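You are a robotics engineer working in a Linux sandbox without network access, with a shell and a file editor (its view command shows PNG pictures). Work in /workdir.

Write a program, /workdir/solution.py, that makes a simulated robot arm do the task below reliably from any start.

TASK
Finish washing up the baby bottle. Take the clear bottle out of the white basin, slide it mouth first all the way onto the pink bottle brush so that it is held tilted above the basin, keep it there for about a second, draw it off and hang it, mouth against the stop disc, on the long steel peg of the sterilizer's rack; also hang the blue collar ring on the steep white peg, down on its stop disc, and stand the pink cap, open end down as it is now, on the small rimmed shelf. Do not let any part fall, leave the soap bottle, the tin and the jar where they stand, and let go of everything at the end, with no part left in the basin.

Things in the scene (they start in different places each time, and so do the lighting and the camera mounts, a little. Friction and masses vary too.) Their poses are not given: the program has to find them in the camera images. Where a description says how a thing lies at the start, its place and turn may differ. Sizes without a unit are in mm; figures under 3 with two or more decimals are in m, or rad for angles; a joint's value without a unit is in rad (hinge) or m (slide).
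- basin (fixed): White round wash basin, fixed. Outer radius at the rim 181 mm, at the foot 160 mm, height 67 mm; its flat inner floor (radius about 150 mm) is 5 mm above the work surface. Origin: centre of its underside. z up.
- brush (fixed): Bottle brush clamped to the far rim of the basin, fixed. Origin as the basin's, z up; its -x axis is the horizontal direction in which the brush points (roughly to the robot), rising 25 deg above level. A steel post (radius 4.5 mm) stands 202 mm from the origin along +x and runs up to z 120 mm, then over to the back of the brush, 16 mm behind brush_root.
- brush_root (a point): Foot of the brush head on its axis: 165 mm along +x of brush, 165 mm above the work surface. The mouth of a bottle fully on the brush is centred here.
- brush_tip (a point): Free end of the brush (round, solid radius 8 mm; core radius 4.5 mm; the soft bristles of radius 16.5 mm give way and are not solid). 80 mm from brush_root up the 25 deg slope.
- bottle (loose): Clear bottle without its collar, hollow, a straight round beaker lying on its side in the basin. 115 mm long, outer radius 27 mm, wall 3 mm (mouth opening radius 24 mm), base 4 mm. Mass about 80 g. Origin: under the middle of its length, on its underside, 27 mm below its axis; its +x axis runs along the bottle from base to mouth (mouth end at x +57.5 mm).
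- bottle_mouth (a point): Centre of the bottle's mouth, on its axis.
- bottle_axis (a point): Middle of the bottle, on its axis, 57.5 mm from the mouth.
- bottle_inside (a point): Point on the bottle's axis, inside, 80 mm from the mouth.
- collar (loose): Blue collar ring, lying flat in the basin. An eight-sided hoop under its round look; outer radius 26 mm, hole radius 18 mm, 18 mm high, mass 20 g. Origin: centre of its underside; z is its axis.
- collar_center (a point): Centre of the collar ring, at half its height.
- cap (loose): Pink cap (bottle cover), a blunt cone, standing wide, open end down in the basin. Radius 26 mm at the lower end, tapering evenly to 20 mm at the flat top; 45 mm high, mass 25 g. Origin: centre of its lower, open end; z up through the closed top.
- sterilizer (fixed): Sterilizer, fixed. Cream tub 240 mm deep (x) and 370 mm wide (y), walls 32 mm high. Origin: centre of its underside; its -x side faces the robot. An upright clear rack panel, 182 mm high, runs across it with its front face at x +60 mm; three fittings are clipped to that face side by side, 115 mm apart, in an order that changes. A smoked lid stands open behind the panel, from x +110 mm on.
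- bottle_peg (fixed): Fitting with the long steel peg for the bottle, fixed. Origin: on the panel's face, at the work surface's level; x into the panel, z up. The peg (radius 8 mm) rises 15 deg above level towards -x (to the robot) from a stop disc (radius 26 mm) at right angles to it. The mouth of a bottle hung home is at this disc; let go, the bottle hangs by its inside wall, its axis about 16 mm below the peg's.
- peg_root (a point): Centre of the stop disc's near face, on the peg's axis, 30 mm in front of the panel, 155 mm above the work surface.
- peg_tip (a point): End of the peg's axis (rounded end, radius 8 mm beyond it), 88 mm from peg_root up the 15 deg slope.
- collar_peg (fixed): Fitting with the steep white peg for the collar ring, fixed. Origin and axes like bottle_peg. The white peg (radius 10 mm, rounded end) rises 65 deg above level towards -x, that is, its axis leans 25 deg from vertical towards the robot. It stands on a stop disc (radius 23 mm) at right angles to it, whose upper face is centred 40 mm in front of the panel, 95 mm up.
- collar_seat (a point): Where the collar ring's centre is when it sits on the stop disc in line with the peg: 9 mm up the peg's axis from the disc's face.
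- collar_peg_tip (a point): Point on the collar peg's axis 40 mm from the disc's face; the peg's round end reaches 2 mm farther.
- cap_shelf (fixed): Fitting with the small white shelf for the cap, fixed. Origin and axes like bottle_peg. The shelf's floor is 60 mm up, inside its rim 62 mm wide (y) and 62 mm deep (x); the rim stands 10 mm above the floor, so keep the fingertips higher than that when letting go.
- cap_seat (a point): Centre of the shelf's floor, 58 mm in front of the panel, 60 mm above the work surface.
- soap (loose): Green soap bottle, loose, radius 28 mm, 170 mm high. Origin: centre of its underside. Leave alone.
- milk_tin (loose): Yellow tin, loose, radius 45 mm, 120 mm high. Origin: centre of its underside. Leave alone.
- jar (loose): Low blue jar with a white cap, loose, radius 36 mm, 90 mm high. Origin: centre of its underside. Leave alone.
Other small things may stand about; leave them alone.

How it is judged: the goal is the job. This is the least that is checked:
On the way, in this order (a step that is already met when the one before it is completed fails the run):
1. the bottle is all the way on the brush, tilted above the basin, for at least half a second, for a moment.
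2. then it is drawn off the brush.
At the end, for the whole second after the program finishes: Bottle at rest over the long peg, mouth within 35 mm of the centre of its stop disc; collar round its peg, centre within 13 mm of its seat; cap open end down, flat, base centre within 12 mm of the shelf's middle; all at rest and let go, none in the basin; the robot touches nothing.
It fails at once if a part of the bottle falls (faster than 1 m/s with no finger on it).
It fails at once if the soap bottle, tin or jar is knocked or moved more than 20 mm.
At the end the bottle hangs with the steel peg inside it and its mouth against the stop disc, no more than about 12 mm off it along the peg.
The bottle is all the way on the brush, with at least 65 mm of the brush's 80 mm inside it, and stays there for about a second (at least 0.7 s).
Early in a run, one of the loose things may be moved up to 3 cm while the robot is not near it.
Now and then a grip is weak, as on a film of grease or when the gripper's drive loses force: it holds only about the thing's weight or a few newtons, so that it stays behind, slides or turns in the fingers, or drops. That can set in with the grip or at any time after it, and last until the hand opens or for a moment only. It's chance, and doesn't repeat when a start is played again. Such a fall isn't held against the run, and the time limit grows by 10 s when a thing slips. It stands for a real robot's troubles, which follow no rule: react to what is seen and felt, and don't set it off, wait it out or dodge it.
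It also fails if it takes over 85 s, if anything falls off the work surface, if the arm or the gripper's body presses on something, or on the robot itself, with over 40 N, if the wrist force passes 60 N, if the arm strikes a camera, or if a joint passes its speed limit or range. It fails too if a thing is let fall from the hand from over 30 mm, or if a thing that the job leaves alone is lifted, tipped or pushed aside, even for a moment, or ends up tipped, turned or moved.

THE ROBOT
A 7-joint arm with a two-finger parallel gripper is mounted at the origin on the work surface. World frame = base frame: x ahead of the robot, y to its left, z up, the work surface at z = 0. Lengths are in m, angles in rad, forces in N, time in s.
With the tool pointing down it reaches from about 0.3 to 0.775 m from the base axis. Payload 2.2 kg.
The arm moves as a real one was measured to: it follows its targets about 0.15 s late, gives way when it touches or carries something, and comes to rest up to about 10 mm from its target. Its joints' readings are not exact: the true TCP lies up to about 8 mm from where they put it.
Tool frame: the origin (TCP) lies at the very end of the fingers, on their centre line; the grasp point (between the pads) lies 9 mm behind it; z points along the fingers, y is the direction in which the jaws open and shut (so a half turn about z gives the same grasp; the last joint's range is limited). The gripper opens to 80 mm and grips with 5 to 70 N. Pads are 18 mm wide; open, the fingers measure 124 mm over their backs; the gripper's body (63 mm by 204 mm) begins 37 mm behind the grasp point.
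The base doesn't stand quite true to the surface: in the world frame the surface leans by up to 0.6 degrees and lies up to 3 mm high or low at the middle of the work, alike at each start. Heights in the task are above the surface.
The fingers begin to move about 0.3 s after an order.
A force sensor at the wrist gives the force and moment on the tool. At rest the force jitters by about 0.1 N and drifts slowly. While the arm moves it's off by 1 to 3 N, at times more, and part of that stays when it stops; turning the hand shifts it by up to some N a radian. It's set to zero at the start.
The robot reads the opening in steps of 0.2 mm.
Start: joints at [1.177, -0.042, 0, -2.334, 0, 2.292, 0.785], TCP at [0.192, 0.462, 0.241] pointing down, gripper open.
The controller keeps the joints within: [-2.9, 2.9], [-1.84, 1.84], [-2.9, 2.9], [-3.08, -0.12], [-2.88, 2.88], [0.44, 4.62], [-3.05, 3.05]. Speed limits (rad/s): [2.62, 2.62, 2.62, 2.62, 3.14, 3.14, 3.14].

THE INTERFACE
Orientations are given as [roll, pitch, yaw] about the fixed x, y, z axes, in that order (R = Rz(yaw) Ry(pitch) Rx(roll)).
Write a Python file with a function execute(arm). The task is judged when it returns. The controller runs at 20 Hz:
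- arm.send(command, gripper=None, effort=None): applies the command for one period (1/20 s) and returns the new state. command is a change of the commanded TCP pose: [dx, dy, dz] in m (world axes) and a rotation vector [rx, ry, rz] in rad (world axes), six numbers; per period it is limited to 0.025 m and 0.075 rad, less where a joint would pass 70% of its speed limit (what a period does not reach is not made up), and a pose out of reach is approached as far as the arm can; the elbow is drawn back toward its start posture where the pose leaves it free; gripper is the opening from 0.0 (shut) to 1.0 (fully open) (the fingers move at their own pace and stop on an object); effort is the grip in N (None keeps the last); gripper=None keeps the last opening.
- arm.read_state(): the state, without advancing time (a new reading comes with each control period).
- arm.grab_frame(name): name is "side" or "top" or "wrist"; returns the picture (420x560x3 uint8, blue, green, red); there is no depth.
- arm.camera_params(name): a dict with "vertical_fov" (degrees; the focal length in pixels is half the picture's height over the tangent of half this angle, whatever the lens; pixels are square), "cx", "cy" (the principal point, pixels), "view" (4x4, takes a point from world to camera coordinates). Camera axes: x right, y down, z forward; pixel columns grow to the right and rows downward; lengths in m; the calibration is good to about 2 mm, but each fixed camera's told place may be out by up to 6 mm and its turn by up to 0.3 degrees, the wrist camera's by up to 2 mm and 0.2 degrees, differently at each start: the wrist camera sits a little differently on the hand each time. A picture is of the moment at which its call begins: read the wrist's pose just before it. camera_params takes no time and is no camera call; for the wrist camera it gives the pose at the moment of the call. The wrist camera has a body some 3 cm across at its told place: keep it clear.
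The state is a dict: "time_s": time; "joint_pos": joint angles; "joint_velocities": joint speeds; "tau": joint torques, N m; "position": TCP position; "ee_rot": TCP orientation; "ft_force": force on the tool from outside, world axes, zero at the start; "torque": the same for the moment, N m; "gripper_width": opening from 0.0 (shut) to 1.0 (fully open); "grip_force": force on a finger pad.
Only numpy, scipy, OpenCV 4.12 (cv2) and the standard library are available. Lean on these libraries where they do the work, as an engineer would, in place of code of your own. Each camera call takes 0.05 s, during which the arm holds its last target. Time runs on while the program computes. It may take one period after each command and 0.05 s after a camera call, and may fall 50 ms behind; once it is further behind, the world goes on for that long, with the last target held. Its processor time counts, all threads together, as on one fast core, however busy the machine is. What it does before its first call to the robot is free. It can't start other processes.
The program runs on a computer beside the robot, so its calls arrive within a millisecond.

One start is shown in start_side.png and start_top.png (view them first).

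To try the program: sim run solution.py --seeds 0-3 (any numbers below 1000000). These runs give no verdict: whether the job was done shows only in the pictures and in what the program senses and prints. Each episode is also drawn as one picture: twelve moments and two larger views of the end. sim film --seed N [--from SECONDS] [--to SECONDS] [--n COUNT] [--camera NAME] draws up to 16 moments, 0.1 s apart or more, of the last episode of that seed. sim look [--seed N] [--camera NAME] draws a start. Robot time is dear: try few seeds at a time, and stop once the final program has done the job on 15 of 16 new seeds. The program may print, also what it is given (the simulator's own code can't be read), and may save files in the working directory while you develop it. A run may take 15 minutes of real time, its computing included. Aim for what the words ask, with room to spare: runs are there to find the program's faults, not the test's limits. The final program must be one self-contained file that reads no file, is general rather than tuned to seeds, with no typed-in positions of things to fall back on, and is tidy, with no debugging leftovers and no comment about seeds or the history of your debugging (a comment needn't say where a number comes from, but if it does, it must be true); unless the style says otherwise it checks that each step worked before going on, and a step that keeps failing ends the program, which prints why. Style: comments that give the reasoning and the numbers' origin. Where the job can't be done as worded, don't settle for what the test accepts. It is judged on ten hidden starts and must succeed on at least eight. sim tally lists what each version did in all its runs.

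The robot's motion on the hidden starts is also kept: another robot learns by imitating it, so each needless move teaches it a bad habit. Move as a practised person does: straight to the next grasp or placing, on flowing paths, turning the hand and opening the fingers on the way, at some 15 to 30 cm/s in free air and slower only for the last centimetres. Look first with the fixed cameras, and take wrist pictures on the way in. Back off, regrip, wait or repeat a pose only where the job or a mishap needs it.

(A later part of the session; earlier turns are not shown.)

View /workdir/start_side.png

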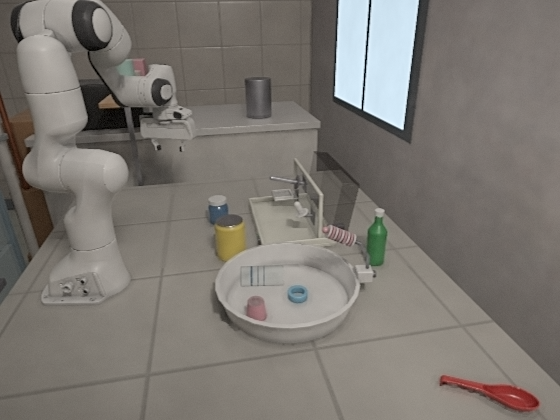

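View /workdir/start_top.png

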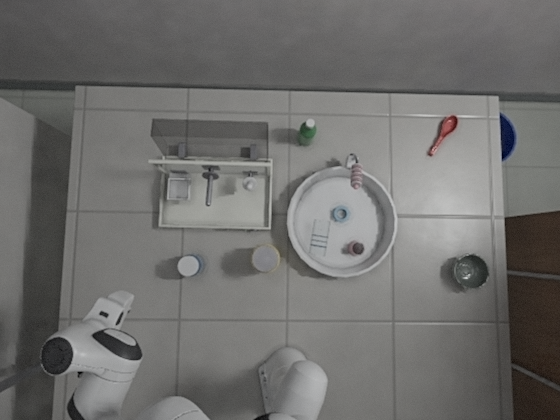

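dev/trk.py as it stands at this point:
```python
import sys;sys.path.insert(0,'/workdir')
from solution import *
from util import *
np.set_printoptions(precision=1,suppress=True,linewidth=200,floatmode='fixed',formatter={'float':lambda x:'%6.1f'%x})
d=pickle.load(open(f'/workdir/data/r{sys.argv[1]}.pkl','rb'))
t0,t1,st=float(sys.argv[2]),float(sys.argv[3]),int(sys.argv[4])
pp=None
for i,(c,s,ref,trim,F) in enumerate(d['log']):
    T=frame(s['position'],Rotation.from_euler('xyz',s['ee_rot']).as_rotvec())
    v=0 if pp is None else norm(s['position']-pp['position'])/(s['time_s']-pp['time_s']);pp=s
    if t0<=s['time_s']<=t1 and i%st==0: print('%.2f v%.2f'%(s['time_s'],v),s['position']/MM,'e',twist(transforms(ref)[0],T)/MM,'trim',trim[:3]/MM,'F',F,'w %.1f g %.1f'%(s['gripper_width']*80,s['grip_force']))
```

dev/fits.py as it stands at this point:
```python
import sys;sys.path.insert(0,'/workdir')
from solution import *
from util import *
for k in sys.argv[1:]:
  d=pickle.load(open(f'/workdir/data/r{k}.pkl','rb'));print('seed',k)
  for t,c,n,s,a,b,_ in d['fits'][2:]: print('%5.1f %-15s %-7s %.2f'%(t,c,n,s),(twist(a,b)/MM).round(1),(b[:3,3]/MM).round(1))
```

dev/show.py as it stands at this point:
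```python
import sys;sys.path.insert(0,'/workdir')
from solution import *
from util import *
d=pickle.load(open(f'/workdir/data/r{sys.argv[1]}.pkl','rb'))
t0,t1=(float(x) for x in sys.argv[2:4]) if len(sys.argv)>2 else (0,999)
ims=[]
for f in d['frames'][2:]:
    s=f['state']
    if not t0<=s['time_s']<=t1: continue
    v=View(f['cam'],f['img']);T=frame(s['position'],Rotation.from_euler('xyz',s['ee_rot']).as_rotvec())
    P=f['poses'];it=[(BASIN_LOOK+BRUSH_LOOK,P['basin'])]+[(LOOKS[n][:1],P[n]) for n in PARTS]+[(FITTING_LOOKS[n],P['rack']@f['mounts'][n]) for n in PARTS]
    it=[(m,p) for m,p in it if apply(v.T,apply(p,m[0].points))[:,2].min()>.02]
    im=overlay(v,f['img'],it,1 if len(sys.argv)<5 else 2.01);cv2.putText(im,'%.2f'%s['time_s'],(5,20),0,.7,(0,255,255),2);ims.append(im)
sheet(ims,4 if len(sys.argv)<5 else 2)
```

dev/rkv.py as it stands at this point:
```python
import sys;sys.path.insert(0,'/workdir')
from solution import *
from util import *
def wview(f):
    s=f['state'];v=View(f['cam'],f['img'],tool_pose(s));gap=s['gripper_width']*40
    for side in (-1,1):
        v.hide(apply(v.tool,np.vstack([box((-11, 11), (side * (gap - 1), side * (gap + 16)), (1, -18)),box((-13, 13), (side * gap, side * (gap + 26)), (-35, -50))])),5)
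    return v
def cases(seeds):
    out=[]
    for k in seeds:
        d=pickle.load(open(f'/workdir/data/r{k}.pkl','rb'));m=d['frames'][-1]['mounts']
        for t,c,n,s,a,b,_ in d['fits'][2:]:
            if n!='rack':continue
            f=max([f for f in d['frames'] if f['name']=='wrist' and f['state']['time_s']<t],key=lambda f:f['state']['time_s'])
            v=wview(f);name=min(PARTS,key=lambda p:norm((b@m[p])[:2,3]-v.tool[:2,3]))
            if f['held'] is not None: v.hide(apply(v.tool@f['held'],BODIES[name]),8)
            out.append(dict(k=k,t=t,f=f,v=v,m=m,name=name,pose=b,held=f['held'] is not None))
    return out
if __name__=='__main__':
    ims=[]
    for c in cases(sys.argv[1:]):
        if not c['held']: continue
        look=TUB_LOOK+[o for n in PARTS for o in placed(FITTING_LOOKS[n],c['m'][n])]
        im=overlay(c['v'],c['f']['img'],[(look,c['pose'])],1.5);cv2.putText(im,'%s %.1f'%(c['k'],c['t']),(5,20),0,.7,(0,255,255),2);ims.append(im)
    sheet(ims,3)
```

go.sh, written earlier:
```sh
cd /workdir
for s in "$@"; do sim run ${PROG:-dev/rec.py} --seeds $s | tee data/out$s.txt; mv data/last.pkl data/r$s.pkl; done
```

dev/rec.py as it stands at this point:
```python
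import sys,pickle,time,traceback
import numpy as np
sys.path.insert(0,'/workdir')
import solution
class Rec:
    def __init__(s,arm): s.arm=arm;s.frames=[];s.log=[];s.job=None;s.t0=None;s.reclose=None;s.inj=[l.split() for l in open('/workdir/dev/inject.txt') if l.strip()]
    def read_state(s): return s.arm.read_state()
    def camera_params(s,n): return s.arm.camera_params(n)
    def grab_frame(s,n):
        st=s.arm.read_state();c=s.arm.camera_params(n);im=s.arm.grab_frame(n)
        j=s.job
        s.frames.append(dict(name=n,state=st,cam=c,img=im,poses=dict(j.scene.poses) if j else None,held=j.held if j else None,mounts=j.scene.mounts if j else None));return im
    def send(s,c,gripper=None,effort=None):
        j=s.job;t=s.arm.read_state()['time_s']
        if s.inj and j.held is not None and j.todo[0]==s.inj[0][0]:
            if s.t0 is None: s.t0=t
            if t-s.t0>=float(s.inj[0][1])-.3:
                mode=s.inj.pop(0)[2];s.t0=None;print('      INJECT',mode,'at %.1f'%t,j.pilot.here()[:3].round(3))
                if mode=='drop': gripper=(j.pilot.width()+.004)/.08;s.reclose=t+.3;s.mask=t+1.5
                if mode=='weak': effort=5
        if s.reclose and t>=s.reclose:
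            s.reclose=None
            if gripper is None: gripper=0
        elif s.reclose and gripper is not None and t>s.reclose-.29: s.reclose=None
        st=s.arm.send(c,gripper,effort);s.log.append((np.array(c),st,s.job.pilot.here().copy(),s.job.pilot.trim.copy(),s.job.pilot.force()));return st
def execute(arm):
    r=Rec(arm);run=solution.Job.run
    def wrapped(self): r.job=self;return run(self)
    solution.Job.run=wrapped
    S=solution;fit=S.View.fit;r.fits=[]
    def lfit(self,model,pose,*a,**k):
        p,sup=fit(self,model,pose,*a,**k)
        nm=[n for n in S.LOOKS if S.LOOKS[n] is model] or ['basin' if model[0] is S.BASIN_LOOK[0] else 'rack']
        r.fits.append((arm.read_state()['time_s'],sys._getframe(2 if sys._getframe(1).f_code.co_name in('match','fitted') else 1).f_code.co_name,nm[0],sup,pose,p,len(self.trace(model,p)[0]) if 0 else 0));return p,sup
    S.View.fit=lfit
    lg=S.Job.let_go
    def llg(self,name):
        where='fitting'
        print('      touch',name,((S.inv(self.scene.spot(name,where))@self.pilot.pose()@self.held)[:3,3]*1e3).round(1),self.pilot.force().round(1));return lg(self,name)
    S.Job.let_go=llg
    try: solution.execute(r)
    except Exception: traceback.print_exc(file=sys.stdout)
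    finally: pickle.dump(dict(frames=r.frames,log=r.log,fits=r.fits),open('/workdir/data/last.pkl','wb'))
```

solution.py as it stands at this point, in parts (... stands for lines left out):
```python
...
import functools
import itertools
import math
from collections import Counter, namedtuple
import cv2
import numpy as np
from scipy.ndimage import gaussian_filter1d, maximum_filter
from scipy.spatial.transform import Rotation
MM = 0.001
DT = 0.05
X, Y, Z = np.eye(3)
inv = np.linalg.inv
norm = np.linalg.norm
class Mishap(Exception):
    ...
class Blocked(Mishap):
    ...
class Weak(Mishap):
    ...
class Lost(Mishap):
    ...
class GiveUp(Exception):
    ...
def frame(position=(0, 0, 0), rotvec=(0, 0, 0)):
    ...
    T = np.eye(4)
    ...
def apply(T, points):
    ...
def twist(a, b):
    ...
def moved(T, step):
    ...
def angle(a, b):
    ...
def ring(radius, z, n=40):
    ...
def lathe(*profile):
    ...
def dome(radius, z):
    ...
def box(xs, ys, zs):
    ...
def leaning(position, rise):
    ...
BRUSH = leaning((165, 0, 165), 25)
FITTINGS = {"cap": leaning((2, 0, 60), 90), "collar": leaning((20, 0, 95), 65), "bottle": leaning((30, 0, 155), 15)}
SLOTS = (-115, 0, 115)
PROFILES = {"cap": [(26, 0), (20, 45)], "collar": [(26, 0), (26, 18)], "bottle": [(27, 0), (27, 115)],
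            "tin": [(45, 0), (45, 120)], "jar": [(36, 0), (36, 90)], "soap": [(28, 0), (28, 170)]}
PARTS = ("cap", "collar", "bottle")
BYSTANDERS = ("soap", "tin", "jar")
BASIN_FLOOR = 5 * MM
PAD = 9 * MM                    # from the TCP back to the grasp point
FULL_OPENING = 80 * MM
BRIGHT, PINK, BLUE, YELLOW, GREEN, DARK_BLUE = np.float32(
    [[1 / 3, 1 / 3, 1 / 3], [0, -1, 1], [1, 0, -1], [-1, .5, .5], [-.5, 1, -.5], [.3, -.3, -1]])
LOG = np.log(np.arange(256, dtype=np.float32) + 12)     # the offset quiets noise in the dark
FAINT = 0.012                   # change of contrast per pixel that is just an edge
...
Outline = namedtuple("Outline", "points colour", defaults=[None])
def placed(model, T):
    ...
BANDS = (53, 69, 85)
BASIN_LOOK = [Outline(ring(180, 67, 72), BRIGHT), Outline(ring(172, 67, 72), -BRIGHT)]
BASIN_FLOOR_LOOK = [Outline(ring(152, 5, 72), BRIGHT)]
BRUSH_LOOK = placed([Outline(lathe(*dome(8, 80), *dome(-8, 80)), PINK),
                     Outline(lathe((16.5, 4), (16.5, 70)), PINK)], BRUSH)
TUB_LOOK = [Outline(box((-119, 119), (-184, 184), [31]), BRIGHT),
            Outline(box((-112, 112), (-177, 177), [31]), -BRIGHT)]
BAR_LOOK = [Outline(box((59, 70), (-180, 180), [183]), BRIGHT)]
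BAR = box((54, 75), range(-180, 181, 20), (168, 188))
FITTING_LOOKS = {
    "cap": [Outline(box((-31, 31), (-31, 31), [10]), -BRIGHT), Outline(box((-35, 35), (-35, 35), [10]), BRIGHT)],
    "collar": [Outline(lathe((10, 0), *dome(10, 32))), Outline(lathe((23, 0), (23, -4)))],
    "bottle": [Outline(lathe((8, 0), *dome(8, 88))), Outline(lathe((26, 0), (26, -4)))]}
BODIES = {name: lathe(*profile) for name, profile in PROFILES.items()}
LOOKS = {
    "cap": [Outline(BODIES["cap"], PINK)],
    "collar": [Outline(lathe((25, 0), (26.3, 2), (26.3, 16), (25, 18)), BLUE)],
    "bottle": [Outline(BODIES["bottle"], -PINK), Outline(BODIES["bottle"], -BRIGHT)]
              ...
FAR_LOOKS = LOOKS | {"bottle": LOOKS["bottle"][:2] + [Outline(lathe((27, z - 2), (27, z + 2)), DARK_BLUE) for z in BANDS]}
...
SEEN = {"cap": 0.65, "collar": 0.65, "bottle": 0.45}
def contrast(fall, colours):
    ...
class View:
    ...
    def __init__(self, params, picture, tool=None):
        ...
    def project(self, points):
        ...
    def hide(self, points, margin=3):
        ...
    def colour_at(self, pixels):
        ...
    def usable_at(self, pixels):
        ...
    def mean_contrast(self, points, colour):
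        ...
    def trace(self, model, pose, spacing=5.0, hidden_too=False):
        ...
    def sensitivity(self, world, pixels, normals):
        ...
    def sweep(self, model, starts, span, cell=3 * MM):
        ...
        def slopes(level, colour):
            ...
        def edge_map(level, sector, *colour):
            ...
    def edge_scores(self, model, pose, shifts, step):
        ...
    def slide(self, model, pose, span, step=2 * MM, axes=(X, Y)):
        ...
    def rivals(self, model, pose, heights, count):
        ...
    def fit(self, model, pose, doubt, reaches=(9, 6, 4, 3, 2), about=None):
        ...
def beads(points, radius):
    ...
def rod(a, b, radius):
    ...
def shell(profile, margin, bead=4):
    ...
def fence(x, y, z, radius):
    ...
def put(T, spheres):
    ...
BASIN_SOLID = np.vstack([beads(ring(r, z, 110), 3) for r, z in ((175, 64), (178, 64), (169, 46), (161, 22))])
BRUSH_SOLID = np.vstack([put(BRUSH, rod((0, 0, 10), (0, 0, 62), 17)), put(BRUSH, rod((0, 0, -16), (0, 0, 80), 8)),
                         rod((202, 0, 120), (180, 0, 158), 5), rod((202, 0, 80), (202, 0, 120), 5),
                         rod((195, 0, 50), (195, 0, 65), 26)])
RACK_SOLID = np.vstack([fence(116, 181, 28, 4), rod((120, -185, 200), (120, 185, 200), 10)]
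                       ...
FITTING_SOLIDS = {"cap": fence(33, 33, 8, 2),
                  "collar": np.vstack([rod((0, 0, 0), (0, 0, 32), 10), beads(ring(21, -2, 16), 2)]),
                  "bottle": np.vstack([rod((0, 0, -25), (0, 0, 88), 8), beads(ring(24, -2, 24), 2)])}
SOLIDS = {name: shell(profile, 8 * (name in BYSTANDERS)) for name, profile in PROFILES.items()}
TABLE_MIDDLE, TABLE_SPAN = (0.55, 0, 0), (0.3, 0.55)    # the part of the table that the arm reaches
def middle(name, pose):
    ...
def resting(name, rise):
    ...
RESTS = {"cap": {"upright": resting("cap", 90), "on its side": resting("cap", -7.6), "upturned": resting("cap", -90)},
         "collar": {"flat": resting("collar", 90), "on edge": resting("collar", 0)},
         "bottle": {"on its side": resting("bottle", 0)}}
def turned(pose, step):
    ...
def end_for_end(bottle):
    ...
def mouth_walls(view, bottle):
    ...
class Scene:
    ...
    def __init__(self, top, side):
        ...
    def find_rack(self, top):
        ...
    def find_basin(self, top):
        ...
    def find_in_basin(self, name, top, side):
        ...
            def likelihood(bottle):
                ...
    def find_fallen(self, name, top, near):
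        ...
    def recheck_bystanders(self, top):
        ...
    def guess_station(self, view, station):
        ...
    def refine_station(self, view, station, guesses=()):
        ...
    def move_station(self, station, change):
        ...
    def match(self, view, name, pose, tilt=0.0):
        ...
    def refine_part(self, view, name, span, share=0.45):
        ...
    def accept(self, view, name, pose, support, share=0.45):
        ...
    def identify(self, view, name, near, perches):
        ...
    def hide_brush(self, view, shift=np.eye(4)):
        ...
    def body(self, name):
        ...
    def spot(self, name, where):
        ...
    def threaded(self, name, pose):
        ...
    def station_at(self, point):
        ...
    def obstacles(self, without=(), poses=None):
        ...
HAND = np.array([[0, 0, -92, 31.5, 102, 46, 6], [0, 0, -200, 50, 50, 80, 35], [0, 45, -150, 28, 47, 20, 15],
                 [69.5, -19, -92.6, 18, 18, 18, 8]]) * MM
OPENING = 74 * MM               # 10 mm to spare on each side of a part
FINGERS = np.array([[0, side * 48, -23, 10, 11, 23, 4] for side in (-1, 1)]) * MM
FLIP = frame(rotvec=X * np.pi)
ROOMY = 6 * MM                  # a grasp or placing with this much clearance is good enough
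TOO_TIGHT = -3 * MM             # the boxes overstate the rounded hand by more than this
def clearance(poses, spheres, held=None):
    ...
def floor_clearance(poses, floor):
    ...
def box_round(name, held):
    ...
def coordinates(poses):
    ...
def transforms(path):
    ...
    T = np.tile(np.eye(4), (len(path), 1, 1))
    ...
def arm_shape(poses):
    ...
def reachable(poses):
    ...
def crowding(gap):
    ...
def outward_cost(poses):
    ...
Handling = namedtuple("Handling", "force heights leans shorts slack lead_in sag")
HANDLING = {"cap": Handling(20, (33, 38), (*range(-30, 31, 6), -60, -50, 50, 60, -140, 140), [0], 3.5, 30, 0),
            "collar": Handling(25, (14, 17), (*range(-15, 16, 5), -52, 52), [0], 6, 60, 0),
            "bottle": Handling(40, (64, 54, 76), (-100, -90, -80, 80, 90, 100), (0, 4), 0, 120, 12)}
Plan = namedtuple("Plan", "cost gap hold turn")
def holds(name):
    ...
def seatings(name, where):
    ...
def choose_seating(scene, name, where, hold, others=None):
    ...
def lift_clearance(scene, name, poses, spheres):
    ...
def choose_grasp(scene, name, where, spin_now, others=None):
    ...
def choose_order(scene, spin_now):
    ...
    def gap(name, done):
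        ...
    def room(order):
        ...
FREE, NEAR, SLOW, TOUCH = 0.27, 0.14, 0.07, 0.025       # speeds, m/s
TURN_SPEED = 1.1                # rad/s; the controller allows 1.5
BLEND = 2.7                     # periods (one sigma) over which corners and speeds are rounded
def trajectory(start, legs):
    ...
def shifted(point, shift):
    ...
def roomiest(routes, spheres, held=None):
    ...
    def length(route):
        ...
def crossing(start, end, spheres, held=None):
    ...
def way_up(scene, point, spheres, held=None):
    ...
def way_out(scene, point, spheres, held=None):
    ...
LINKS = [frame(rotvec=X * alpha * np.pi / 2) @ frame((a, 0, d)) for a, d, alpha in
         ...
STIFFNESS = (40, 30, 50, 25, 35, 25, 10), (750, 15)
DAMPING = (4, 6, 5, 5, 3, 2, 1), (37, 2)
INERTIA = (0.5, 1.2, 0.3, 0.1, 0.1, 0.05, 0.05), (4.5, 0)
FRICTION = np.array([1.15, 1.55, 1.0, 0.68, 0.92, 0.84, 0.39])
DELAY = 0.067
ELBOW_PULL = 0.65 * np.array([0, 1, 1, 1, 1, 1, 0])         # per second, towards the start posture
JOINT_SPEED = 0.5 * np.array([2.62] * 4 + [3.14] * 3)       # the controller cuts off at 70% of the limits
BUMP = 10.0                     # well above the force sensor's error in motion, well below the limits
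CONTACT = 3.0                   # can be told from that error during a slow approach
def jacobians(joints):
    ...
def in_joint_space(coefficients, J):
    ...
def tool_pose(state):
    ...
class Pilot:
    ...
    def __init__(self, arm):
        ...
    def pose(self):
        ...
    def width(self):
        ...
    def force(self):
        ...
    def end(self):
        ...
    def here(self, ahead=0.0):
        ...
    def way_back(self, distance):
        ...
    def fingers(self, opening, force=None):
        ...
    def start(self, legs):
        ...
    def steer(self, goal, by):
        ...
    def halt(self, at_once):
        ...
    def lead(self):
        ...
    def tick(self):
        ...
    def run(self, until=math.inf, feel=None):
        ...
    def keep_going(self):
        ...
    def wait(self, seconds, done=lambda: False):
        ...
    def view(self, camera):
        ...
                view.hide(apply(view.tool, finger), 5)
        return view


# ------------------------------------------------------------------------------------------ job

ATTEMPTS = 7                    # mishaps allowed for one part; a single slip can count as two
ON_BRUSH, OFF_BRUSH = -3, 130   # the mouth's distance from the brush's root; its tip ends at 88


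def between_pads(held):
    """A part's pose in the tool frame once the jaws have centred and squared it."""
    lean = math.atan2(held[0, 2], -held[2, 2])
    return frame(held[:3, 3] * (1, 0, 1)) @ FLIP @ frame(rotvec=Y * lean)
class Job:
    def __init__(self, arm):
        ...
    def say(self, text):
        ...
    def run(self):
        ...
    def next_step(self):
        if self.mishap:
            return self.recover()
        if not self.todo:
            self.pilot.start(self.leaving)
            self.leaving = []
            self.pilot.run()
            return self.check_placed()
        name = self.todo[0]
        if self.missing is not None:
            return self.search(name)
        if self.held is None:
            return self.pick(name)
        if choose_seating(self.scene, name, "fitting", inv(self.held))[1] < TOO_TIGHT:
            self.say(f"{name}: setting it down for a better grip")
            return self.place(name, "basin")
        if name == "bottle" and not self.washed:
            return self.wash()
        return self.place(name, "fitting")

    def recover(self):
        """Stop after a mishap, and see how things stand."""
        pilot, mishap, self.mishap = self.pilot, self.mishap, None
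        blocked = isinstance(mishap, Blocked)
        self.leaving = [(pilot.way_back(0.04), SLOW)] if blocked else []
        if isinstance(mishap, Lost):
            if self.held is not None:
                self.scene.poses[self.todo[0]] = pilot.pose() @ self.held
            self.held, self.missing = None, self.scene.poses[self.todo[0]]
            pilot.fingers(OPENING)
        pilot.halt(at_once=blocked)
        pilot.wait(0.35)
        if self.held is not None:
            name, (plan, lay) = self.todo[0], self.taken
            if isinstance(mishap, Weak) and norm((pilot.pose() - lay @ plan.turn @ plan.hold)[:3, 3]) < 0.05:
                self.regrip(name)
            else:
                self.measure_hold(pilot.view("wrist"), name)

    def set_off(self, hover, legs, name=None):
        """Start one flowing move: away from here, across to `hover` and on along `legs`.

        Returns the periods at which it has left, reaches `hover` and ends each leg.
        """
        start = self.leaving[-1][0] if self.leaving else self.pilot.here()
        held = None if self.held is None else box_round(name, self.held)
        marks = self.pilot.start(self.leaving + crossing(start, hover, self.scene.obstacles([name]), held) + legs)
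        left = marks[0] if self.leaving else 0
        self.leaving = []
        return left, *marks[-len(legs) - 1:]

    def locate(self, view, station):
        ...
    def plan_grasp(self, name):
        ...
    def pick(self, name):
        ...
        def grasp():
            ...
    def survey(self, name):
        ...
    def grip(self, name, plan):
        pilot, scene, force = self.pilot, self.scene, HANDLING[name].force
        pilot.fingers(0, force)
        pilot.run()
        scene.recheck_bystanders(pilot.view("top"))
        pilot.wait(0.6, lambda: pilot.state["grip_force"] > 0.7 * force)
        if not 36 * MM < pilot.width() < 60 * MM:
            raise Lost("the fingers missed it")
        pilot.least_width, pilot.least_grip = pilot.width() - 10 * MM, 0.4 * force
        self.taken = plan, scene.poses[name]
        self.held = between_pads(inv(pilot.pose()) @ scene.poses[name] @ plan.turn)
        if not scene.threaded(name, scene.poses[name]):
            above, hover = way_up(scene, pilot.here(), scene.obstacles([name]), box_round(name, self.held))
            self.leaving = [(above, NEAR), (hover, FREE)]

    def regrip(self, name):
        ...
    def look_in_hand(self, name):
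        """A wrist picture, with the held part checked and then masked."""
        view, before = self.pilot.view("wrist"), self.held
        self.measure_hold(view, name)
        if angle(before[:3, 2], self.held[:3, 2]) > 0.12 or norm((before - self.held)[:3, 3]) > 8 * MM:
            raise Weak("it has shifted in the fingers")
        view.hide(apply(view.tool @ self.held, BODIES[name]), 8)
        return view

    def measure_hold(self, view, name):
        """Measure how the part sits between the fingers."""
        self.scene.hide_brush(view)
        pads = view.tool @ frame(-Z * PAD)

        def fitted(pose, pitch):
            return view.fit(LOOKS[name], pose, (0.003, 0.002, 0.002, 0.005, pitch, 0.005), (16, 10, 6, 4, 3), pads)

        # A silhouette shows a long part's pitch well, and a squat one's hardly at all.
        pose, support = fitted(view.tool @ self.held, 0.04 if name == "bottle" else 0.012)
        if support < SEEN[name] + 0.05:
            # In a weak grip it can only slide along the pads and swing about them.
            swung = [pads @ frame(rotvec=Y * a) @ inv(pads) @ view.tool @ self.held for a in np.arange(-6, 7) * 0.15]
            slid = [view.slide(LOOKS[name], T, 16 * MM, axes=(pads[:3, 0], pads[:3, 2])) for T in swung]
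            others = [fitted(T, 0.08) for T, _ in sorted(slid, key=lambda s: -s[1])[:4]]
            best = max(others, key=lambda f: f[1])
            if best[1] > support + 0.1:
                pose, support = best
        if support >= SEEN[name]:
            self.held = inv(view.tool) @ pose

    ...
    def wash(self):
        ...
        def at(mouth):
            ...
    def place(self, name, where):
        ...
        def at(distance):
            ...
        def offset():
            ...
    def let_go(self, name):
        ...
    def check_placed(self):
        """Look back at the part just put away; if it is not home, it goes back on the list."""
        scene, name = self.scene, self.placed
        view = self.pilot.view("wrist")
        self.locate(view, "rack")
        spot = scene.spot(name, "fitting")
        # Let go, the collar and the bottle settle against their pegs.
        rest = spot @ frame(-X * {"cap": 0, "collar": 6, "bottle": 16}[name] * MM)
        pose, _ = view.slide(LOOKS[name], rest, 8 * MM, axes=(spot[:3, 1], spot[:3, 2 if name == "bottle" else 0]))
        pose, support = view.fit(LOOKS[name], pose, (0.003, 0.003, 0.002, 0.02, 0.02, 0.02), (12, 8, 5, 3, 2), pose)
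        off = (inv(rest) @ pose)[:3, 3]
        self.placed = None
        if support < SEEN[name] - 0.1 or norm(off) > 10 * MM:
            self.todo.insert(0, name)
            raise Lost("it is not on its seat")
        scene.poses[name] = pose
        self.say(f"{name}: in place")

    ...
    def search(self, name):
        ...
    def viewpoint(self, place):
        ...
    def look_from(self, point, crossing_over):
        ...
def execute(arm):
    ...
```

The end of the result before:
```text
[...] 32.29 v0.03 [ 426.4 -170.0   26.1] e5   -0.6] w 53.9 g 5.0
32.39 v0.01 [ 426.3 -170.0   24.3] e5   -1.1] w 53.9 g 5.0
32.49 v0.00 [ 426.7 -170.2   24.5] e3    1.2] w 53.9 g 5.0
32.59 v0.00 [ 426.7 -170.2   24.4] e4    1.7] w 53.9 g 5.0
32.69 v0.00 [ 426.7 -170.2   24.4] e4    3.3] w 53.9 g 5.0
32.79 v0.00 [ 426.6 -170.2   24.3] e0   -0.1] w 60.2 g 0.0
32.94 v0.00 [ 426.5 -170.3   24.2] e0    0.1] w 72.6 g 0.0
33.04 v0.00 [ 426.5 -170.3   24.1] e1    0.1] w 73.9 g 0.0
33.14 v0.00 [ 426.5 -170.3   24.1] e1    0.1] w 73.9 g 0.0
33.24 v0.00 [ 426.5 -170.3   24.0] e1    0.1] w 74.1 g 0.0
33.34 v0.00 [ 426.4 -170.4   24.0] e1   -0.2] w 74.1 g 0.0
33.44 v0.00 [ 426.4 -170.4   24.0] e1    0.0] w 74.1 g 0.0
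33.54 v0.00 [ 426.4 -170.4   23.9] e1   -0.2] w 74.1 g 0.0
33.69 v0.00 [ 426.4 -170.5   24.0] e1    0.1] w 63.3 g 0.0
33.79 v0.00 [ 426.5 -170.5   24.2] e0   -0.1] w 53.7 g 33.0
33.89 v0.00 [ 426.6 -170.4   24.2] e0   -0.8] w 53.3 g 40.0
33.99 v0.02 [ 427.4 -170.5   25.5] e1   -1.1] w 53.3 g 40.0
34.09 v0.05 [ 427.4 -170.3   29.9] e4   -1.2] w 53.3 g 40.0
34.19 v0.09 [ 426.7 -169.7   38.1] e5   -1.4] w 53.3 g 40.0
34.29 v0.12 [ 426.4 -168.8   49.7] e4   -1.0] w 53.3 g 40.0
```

```bash
cd /workdir && python3 - <<'E'
s=open('solution.py').read()
def rep(a,b,n=1):
    global s
    assert s.count(a)==n,(s.count(a),a)
    s=s.replace(a,b)
a=s.index('        if self.held is not None:\n            name, (plan, lay)');b=s.index('    def set_off(')
s=s[:a]+'''        if self.held is None:
            return
        name, (plan, lay) = self.todo[0], self.taken
        shifted_in_hand = self.measure_hold(pilot.view("wrist"), name)
        firm = pilot.state["grip_force"] > SLACK * HANDLING[name].force
        pilot.least_grip = firm * SLACK * HANDLING[name].force
        grasp = coordinates(lay @ plan.turn @ plan.hold)
        if norm((pilot.here() - grasp)[:3]) < 0.05 and (shifted_in_hand or not firm):
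            self.regrip(name)
        elif norm((pilot.here() - grasp)[:2]) < 0.1 and not blocked:
            self.leaving = [leg for leg in self.lift(name, grasp) if leg[0][2] > pilot.here()[2] + 0.01]

'''+s[b:]
rep('''        if not scene.threaded(name, scene.poses[name]):
            above, hover = way_up(scene, pilot.here(), scene.obstacles([name]), box_round(name, self.held))
            self.leaving = [(above, NEAR), (hover, FREE)]
''','''        self.leaving = self.lift(name, pilot.here())

    def lift(self, name, grasp):
        """Legs that raise a part from where it lay; none if it hangs on a peg or the brush."""
        if self.scene.threaded(name, self.scene.poses[name]):
            return []
        above, hover = way_up(self.scene, grasp, self.scene.obstacles([name]), box_round(name, self.held))
        return [(above, NEAR), (hover, FREE)]
''')
rep("pilot.width() - 10 * MM, 0.4 * force","pilot.width() - 10 * MM, SLACK * force")
rep("ON_BRUSH, OFF_BRUSH =","SLACK = 0.4                     # share of the ordered force below which a grip is weak\nON_BRUSH, OFF_BRUSH =")
rep('''        view, before = self.pilot.view("wrist"), self.held
        self.measure_hold(view, name)
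        if angle(before[:3, 2], self.held[:3, 2]) > 0.12 or norm((before - self.held)[:3, 3]) > 8 * MM:
''','''        view = self.pilot.view("wrist")
        if self.measure_hold(view, name):
''')
rep('''"""Measure how the part sits between the fingers."""''','''"""Measure how the part sits between the fingers; true if that has changed much."""''')
rep('''        if support >= SEEN[name]:
            self.held = inv(view.tool) @ pose
''','''        before = self.held
        if support >= SEEN[name]:
            self.held = inv(view.tool) @ pose
        return angle(before[:3, 2], self.held[:3, 2]) > 0.12 or norm((before - self.held)[:3, 3]) > 8 * MM
''')
open('solution.py','w').write(s)
r=open('dev/rec.py').read()
r=r.replace("        if s.inj and","        if j.held is None: s.t0=None\n        if s.inj and")
open('dev/rec.py','w').write(r)
E
printf 'collar 3.3 drop\nbottle 2.9 drop\n' > dev/inject.txt; bash dev/go.sh 12
```

```text
seed 12: ran (32.93 s, 0.53 s of it while the program computed)
  peaks (forces smoothed over 0.04 s; joint_speed as a share of its limit): {'wrist_N': 12.58, 'joint_speed': 0.55}
  printed:
          touch cap [ 0.8 -0.2  0.4] [-0.6 -0.2  4.3]
     11.7 s  cap: in place
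          INJECT drop at 18.4 [0.506 0.041 0.121]
     18.8 s  collar: the grip has gone slack
     19.6 s  collar: it stopped short of its seat
     22.0 s  collar: it stopped short of its seat
     24.4 s  collar: it stopped short of its seat
     26.8 s  collar: it stopped short of its seat
     29.2 s  collar: it stopped short of its seat
     31.6 s  collar: it stopped short of its seat
    Stopped: the collar went wrong 7 times; last, it stopped short of its seat.
seed 12 drawn, picture: /workdir/pics/film_43_12.png
1 run
```

```bash
cd /workdir/dev; python3 trk.py 12 18.2 22.4 2; python3 fits.py 12 | awk '$1>17 && $1<23' | grep -v station; python3 show.py 12 17 23 big
```

View /workdir/pics/t.png

```text
18.23 v0.08 [ 498.6   40.7  135.7] e [  -0.5   -0.5    0.3    3.8    4.2   -1.2] trim [  -0.9   -5.6    1.8] F [   0.4   -0.2   -0.2] w 52.4 g 25.0
18.33 v0.08 [ 501.5   40.8  128.7] e [  -0.5   -0.4   -0.6    3.9    4.8   -1.1] trim [  -0.8   -5.6    1.8] F [   0.4    0.1   -0.2] w 52.4 g 25.0
18.43 v0.07 [ 504.2   40.6  122.3] e [  -0.5   -0.6   -1.0    3.5    4.5   -1.2] trim [  -0.8   -5.6    1.8] F [   0.0   -0.1   -0.2] w 52.4 g 25.0
18.53 v0.05 [ 506.6   40.5  117.3] e [  -0.5   -0.6   -0.9    2.7    3.8   -1.1] trim [  -0.7   -5.5    1.9] F [  -0.2    0.1   -0.5] w 52.4 g 25.0
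18.63 v0.04 [ 508.4   40.7  113.7] e [  -0.5   -0.4   -0.5    1.7    3.4    0.1] trim [  -0.7   -5.5    2.0] F [  -0.0   -0.4    0.1] w 52.4 g 25.0
18.73 v0.03 [ 509.8   41.0  110.9] e [  -0.6   -0.0   -0.3    1.2    3.5    1.4] trim [  -0.6   -5.4    2.0] F [   0.3   -0.3    0.0] w 52.4 g 25.0
18.83 v0.03 [ 511.1   41.0  108.5] e [  -0.3   -0.0   -0.4    1.6    3.6    1.7] trim [  -0.6   -5.4    2.1] F [   0.2    0.4    0.1] w 55.7 g 0.0
18.93 v0.02 [ 512.2   40.7  106.4] e [   0.1   -0.3   -1.0    1.7    3.2    1.6] trim [  -0.5   -5.4    2.1] F [   0.2   -0.2    0.3] w 56.3 g 0.0
19.03 v0.00 [ 512.5   40.6  105.8] e [   0.1   -0.4   -0.9    1.2    2.5    2.0] trim [  -0.6   -5.4    2.3] F [   0.3   -0.0   -0.0] w 56.3 g 0.0
19.13 v0.00 [ 512.6   40.9  105.9] e [   0.1   -0.1   -0.7    0.3    1.7    3.0] trim [  -0.6   -5.3    2.4] F [  -0.0    0.0    0.2] w 51.6 g 24.4
19.28 v0.00 [ 512.7   41.3  106.0] e [   0.1    0.3   -0.7    0.3    2.0    1.4] trim [  -0.6   -5.3    2.4] F [   0.0    0.2    0.1] w 51.3 g 24.4
19.38 v0.01 [ 513.3   41.2  106.3] e [   0.3    0.2   -0.5    0.5    1.8    0.4] trim [  -0.6   -5.4    2.5] F [   0.2    0.5    0.0] w 51.3 g 24.4
19.48 v0.02 [ 514.6   41.0  106.9] e [   0.5    0.1   -0.4    1.0    1.7   -0.6] trim [  -0.6   -5.4    2.6] F [  -0.0   -0.1    0.2] w 51.3 g 24.4
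19.58 v0.03 [ 516.9   40.9  108.1] e [   0.5    0.2   -0.1    2.8    2.3   -3.3] trim [  -0.7   -5.4    2.6] F [  -1.7   -0.1    1.5] w 51.3 g 24.3
19.68 v0.02 [ 519.1   41.2  109.2] e [   2.3    0.2    1.2    4.8  -10.7   -7.4] trim [  -0.8   -5.4    2.6] F [  -2.7   -0.3    3.6] w 51.3 g 24.3
19.78 v0.00 [ 519.3   41.5  109.4] e [   2.4    0.6    1.3    2.6  -11.1   -2.6] trim [  -1.1   -5.5    2.4] F [  -1.0   -0.5    2.3] w 51.3 g 24.3
19.88 v0.01 [ 519.5   41.1  109.4] e [   2.6    0.2    1.4    1.0  -11.2    1.0] trim [  -1.3   -5.5    2.3] F [  -1.2    0.7    2.4] w 51.3 g 24.4
20.03 v0.00 [ 519.6   40.7  109.4] e [   2.7   -0.2    1.3    0.3  -10.9    2.5] trim [  -1.7   -5.5    2.1] F [  -2.2    1.0    4.2] w 51.3 g 24.3
20.13 v0.00 [ 519.6   40.7  109.4] e [   2.9   -0.2    0.9    0.4  -10.8    2.5] trim [  -2.0   -5.5    2.0] F [  -2.5    0.4    5.1] w 51.3 g 24.4
20.23 v0.02 [ 518.4   40.7  110.1] e [   2.5   -0.2   -0.1    0.9  -10.3    2.5] trim [  -2.3   -5.5    1.9] F [   0.6    0.1    0.5] w 51.3 g 24.4
20.33 v0.07 [ 513.6   40.5  113.4] e [  -0.2   -0.5   -1.3   -1.8   -0.6    1.4] trim [  -2.5   -5.4    1.9] F [   0.7   -0.2   -1.2] w 51.3 g 24.4
20.43 v0.12 [ 509.1   40.6  123.0] e [  -0.9   -0.5    0.0   -4.1    4.4    0.2] trim [  -2.5   -5.4    2.0] F [  -0.1    0.2   -1.3] w 51.3 g 24.4
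20.53 v0.14 [ 504.8   40.3  136.3] e [  -0.5   -0.8    1.7   -4.4    3.9   -1.0] trim [  -2.4   -5.4    2.0] F [   0.9    0.2   -0.6] w 51.3 g 24.4
20.63 v0.14 [ 500.5   39.9  149.6] e [  -0.6   -1.3    1.3   -3.4    4.2   -1.6] trim [  -2.4   -5.3    1.9] F [   0.0    0.1   -0.4] w 51.3 g 24.4
20.73 v0.11 [ 497.6   40.3  160.8] e [  -1.1   -0.8   -1.0   -2.4    6.4    0.1] trim [  -2.4   -5.3    1.9] F [  -0.4   -0.5    0.1] w 51.3 g 24.4
20.93 v0.01 [ 496.4   40.6  167.4] e [  -1.9   -0.4   -4.5   -1.0   12.7    0.0] trim [  -2.3   -5.3    2.0] F [  -0.2    0.1    0.3] w 51.3 g 24.4
21.03 v0.02 [ 496.4   41.4  165.9] e [  -2.7    0.5   -2.5   -1.6   14.5    1.0] trim [  -2.1   -5.2    2.4] F [   0.3   -0.2    0.3] w 51.3 g 24.4
21.18 v0.07 [ 498.6   40.6  156.7] e [  -2.0   -0.3   -1.5    1.0    4.9   -1.2] trim [  -1.9   -5.3    2.5] F [   0.0    0.3    0.3] w 51.3 g 24.4
21.28 v0.07 [ 501.4   39.1  150.3] e [  -1.8   -1.7    2.0    1.3    2.8   -1.8] trim [  -1.7   -5.2    2.5] F [  -0.4   -0.2   -0.3] w 51.3 g 24.4
21.38 v0.08 [ 504.4   39.2  143.2] e [  -1.7   -1.5    1.9    0.9    3.0   -1.7] trim [  -1.6   -5.1    2.4] F [  -0.4   -0.6    0.8] w 51.3 g 24.4
21.48 v0.09 [ 507.3   40.6  135.3] e [  -1.7   -0.1    0.4    1.0    4.5   -0.5] trim [  -1.4   -5.0    2.3] F [   0.4    0.5   -0.2] w 51.3 g 24.4
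21.58 v0.08 [ 510.5   41.5  127.8] e [  -1.5    0.8   -0.8    0.5    5.3    2.0] trim [  -1.3   -5.0    2.3] F [   0.0    0.0   -1.0] w 51.3 g 24.4
21.68 v0.07 [ 513.8   41.2  121.4] e [  -1.1    0.5   -1.0   -0.3    4.9    3.4] trim [  -1.2   -5.1    2.3] F [  -0.3   -0.5    0.2] w 51.3 g 24.4
21.78 v0.06 [ 516.7   40.5  116.2] e [  -0.8   -0.1   -0.5   -0.9    3.9    3.8] trim [  -1.1   -5.1    2.4] F [  -0.0   -0.4   -0.7] w 51.3 g 24.4
21.88 v0.04 [ 518.8   40.2  112.0] e [  -1.0   -0.4   -0.0   -1.5    3.2    4.7] trim [  -1.0   -5.1    2.4] F [   0.1   -0.5   -0.3] w 51.3 g 24.4
21.98 v0.02 [ 520.4   40.4  109.8] e [  -1.0   -0.2    1.4   -0.2    0.6    3.6] trim [  -0.9   -5.0    2.4] F [  -0.4   -0.1    2.4] w 51.3 g 24.2
22.08 v0.00 [ 520.8   40.4  110.1] e [   0.4    0.1    0.3    1.4   -0.7    0.5] trim [  -0.9   -5.0    2.4] F [  -3.4   -0.3    5.6] w 51.3 g 24.3
22.18 v0.00 [ 521.1   40.5  110.2] e [   0.7    0.1    0.4    1.5   -1.1   -0.4] trim [  -1.0   -5.1    2.4] F [  -3.3   -0.2    5.2] w 51.3 g 24.3
22.28 v0.00 [ 521.3   40.6  110.4] e [   0.9    0.2    0.6    1.3   -1.4   -0.6] trim [  -1.1   -5.1    2.3] F [  -2.7   -0.2    4.0] w 51.3 g 24.3
 17.5 measure_hold    collar  0.94 [ 0.1  0.  -0.4 -0.   0.1 -0. ] [487.5  42.8 179. ]
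 17.8 measure_hold    collar  0.94 [ 0.3  0.1 -0.2  0.1  0.1 -0. ] [491.3  50.7 159.7]
 19.2 measure_hold    collar  0.61 [-2.2  0.5 -3.4  0.   0.7  0. ] [514.2  40.1  96.8]
 19.2 measure_hold    collar  0.85 [-0.4  0.1  0.7  0.5 29.3  0.1] [509.5  39.8 108.9]
 19.2 measure_hold    collar  0.98 [ 0.4  0.3  0.3  0.1  8.2 -0. ] [504.4  40.1 104.5]
 19.2 measure_hold    collar  0.82 [-0.7  0.4  0.8  0.5 25.6  0.2] [507.7  40.1 112.3]
 19.2 measure_hold    collar  0.87 [  0.6   0.2   0.5  -0.5 -27.9  -0.1] [510.2  39.9 103.8]
 20.0 measure_hold    collar  1.00 [-0.1  0.1  0.8 -0.   1.1 -0. ] [511.3  40.1 108.5]
 20.8 measure_hold    collar  1.00 [-0.2 -0.1 -0.5 -0.1 -0.7  0. ] [489.3  39.5 159.4]
 20.8 measure_hold    collar  1.00 [ 0.1  0.  -0.1 -0.  -0.3  0. ] [488.7  39.8 163.3]
 21.1 measure_hold    collar  1.00 [ 0.   0.  -0.  -0.  -0.2  0. ] [488.7  41.  162.1]
 22.4 measure_hold    collar  1.00 [-0.2  0.   1.1  0.   1.5  0. ] [513.   39.9 109.9]
```

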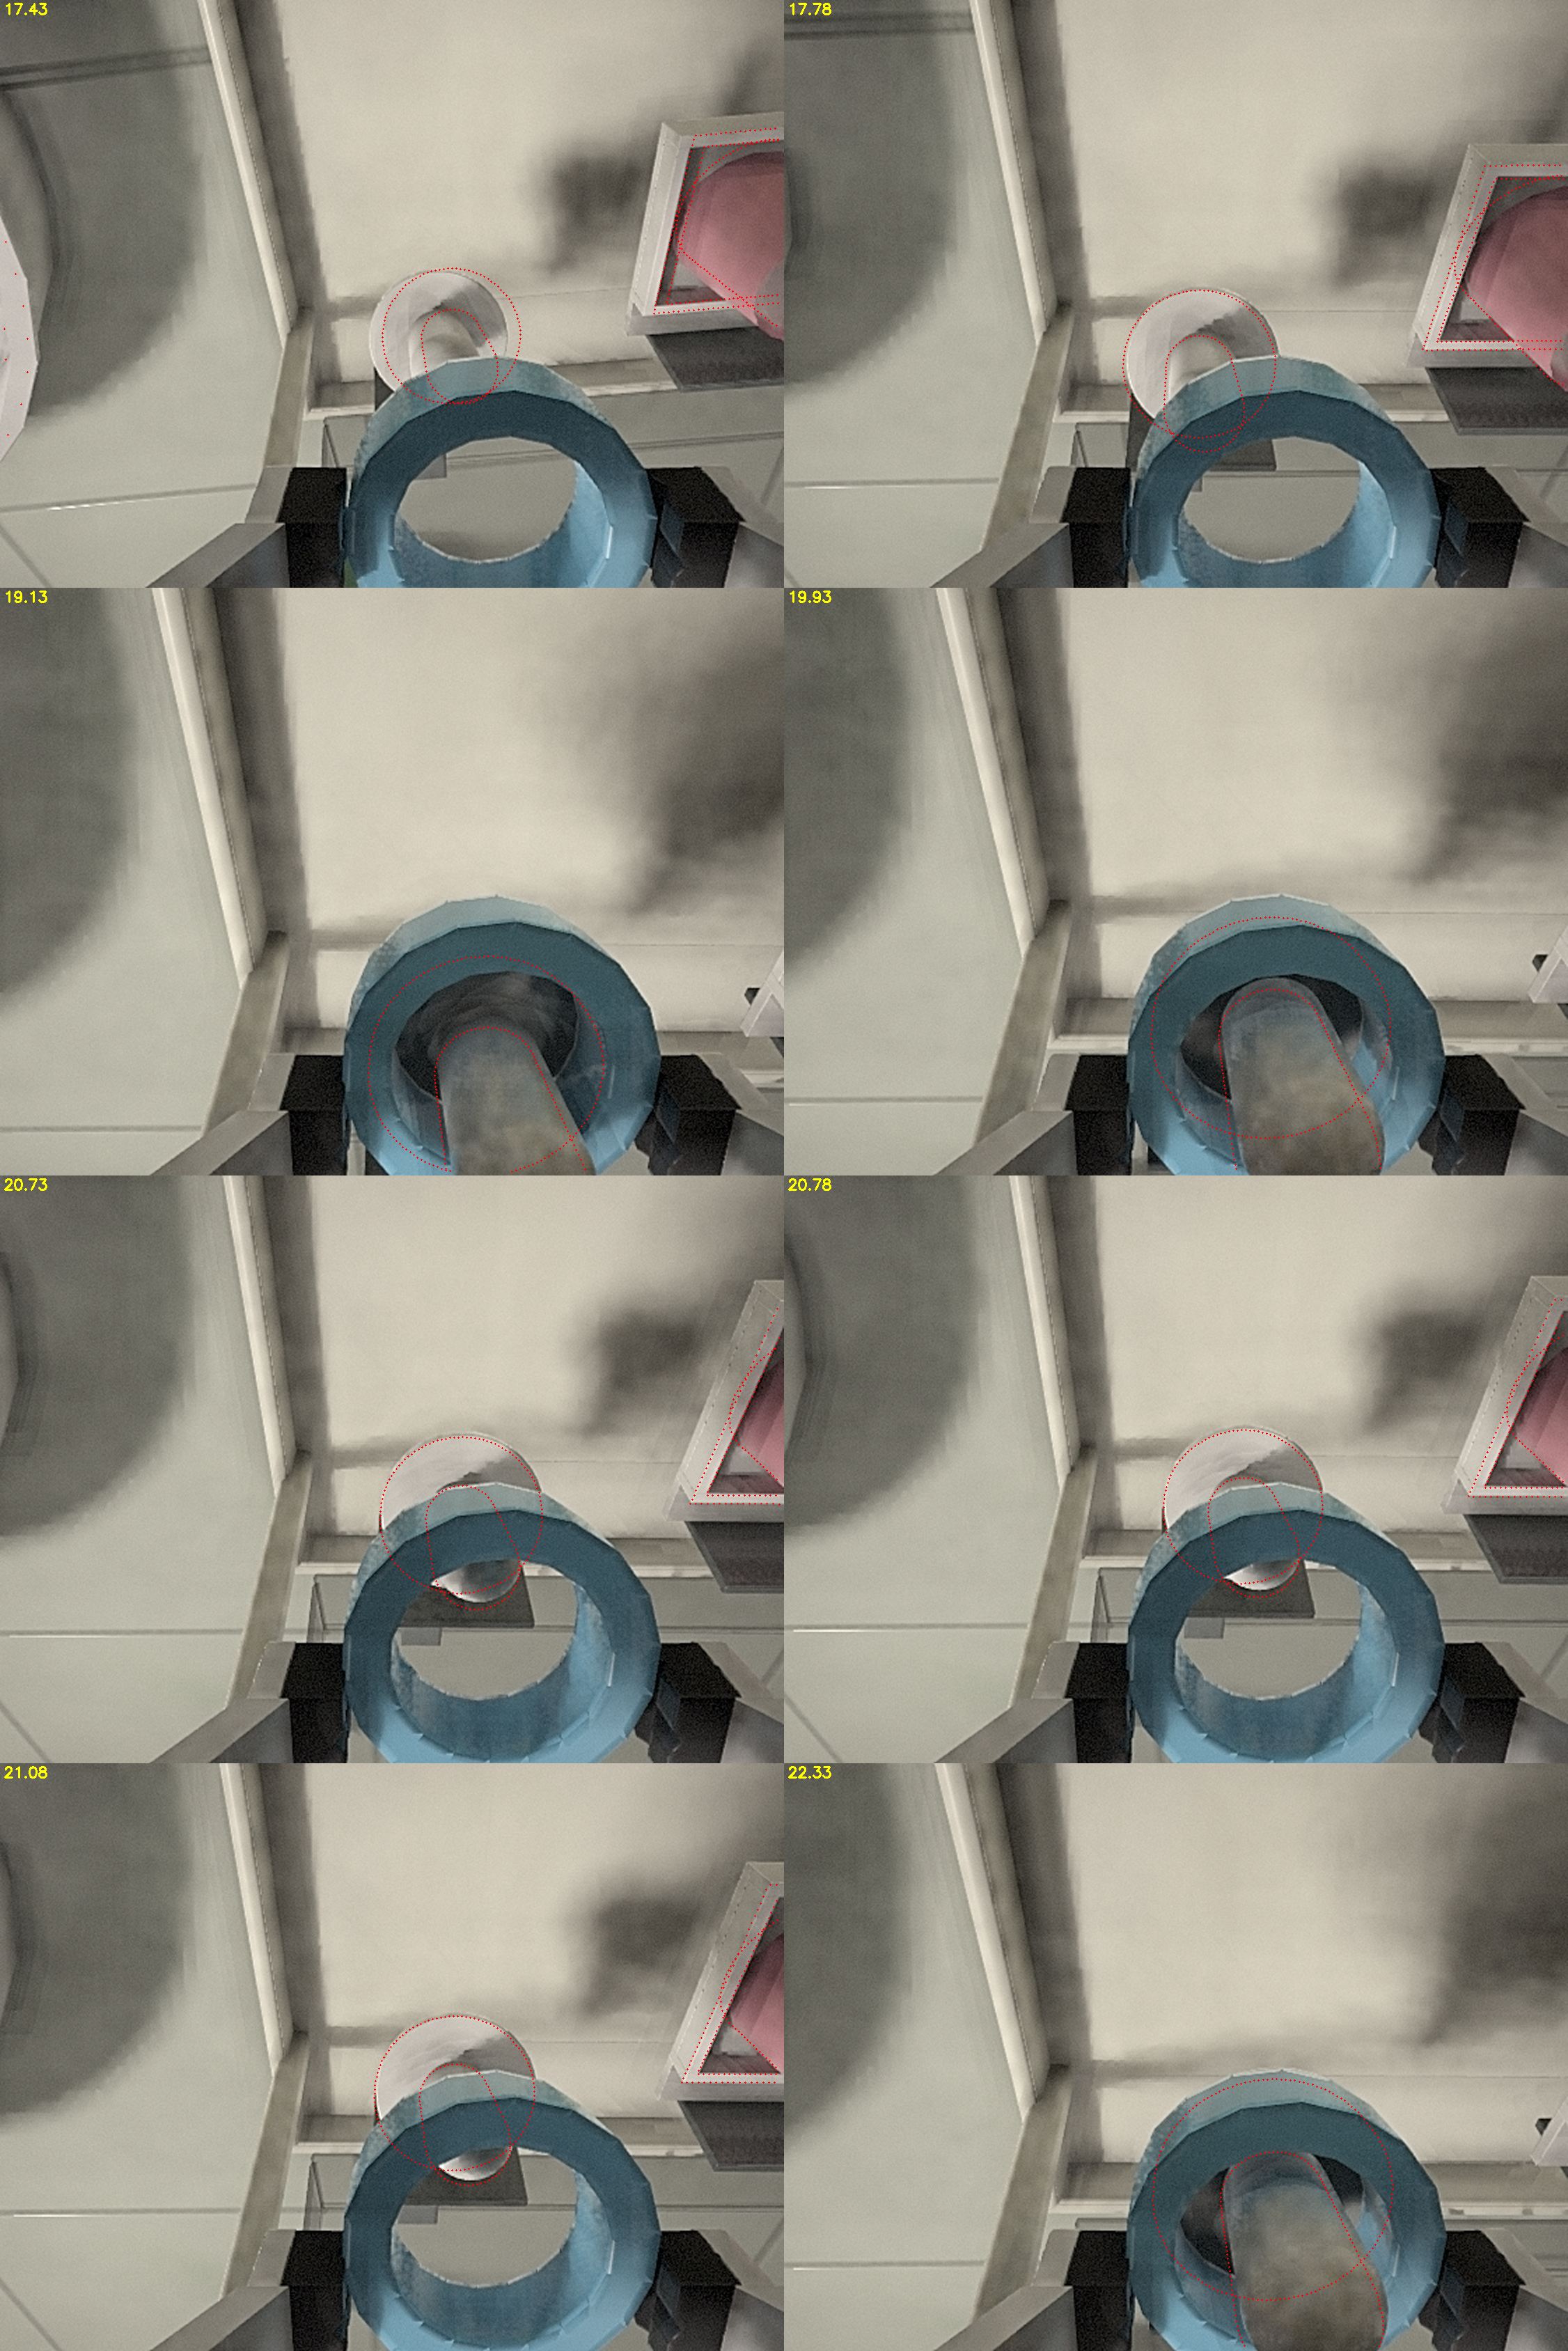

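```bash
cd /workdir/dev; cat > hb.py <<'E'
from rkv import *
import time
H=[]
for k in ['1','2','3','4','5','6','7','10','12']:
    d=pickle.load(open(f'/workdir/data/r{k}.pkl','rb'));last=-1
    for t,c,n,s,a,b,_ in d['fits']:
        if c in('look_in_hand','measure_hold') and t-last>.25 and (k!='12' or t<18):
            last=t;f=max([f for f in d['frames'] if f['name']=='wrist' and f['state']['time_s']<t],key=lambda f:f['state']['time_s'])
            v=wview(f);H.append((k,t,n,v,inv(v.tool)@b,f))
def measure(view,name,held,look,pen):
    pads=view.tool@frame(-Z*PAD)
    def fitted(pose,pitch): return view.fit(look,pose,(0.003,0.002,0.002,0.005,pitch,0.005),(16,10,6,4,3),pads)
    pose,support=fitted(view.tool@held,0.04 if name=='bottle' else .012);s0=support
    if support<TH[name]:
        swung=[pads@frame(rotvec=Y*a)@inv(pads)@view.tool@held for a in np.arange(-6,7)*.15]
        slid=[view.slide(look,T,16*MM,axes=(pads[:3,0],pads[:3,2])) for T in swung]
        others=[fitted(T,.08) for T,_ in sorted(slid,key=lambda s:-s[1])[:4]]
        best=max(others,key=lambda f:f[1]-pen*angle(f[0][:3,2],pose[:3,2]))
        if best[1]>support+.1: pose,support=best
    return inv(view.tool)@pose,support,s0
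TH={'cap':.7,'collar':.7,'bottle':.5}
HL={'cap':LOOKS['cap']+[Outline(ring(20,45))],'collar':LOOKS['collar']+[Outline(ring(18,18)),Outline(ring(25.5,18))],'bottle':LOOKS['bottle']}
HL2=HL|{'collar':LOOKS['collar']+[Outline(ring(18.3,18))]}
if __name__=='__main__':
 for lab,LL,th in(('sil',LOOKS,.7),('full',HL,.7),('hole',HL2,.7),('full.8',HL,.8)):
  TH['cap']=TH['collar']=th
  for name in PARTS[:2]+(('bottle',) if lab=='sil' else ()):
    rng=np.random.default_rng(0);E=[];S=[]
    for k,t,n,v,held,f in H:
        if n!=name: continue
        h,s,_=measure(v,n,held,LL[n],.1);S.append(np.r_[s,twist(held,h)[[0,1,2,4]]/MM])
        for i in range(3):
            P=frame(-Z*PAD);h0=P@frame((rng.normal()*.004,0,-abs(rng.normal())*.006),Y*rng.normal()*.25)@inv(P)@held
            h,s,_=measure(v,n,h0,LL[n],.1);e=twist(held,h);E.append((norm(e[:3])>.004 or abs(e[4])>.1,s))
    S=np.array(S);print(lab,name,'unperturbed sup min/mean %.2f %.2f'%(S[:,0].min(),S[:,0].mean()),S[:,1:].mean(0).round(1),S[:,1:].std(0).round(1),'perturbed fail %.2f'%np.mean([e[0] for e in E]),'sup of fails %.2f'%np.mean([e[1] for e in E if e[0]]))
E
OPENBLAS_NUM_THREADS=1 python3 hb.py
```

```text
sil cap unperturbed sup min/mean 0.83 0.96 [ 0.  -0.  -0.  -0.3] [0.1 0.  0.3 1. ] perturbed fail 0.30 sup of fails 0.81
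sil collar unperturbed sup min/mean 0.81 0.92 [-0.1  0.   0.3 -1.6] [0.1 0.1 0.3 1. ] perturbed fail 0.67 sup of fails 0.89
sil bottle unperturbed sup min/mean 0.42 0.68 [-0. -0. -0. -0.] [0.  0.  0.1 1. ] perturbed fail 0.07 sup of fails 0.50
full cap unperturbed sup min/mean 0.89 0.96 [ 0.  -0.  -0.1  0.2] [0.2 0.1 0.5 6.8] perturbed fail 0.09 sup of fails 0.86
full collar unperturbed sup min/mean 0.81 0.90 [ 0.2 -0.1 -0.5 -8.5] [0.3 0.2 0.8 5.6] perturbed fail 0.04 sup of fails 0.73
hole cap unperturbed sup min/mean 0.89 0.96 [ 0.  -0.  -0.1  0.2] [0.2 0.1 0.5 6.8] perturbed fail 0.09 sup of fails 0.86
hole collar unperturbed sup min/mean 0.77 0.90 [-0.2  0.   0.3  3.3] [0.3 0.2 0.9 4.8] perturbed fail 0.16 sup of fails 0.74
full.8 cap unperturbed sup min/mean 0.89 0.96 [ 0.  -0.  -0.1  0.2] [0.2 0.1 0.5 6.8] perturbed fail 0.07 sup of fails 0.89
full.8 collar unperturbed sup min/mean 0.81 0.90 [ 0.2 -0.1 -0.5 -8.5] [0.3 0.2 0.8 5.6] perturbed fail 0.00 sup of fails nan
numpy/_core/fromnumeric.py:3860: RuntimeWarning: Mean of empty slice.
  return _methods._mean(a, axis=axis, dtype=dtype,
numpy/_core/_methods.py:144: RuntimeWarning: invalid value encountered in scalar divide
  ret = ret.dtype.type(ret / rcount)
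```

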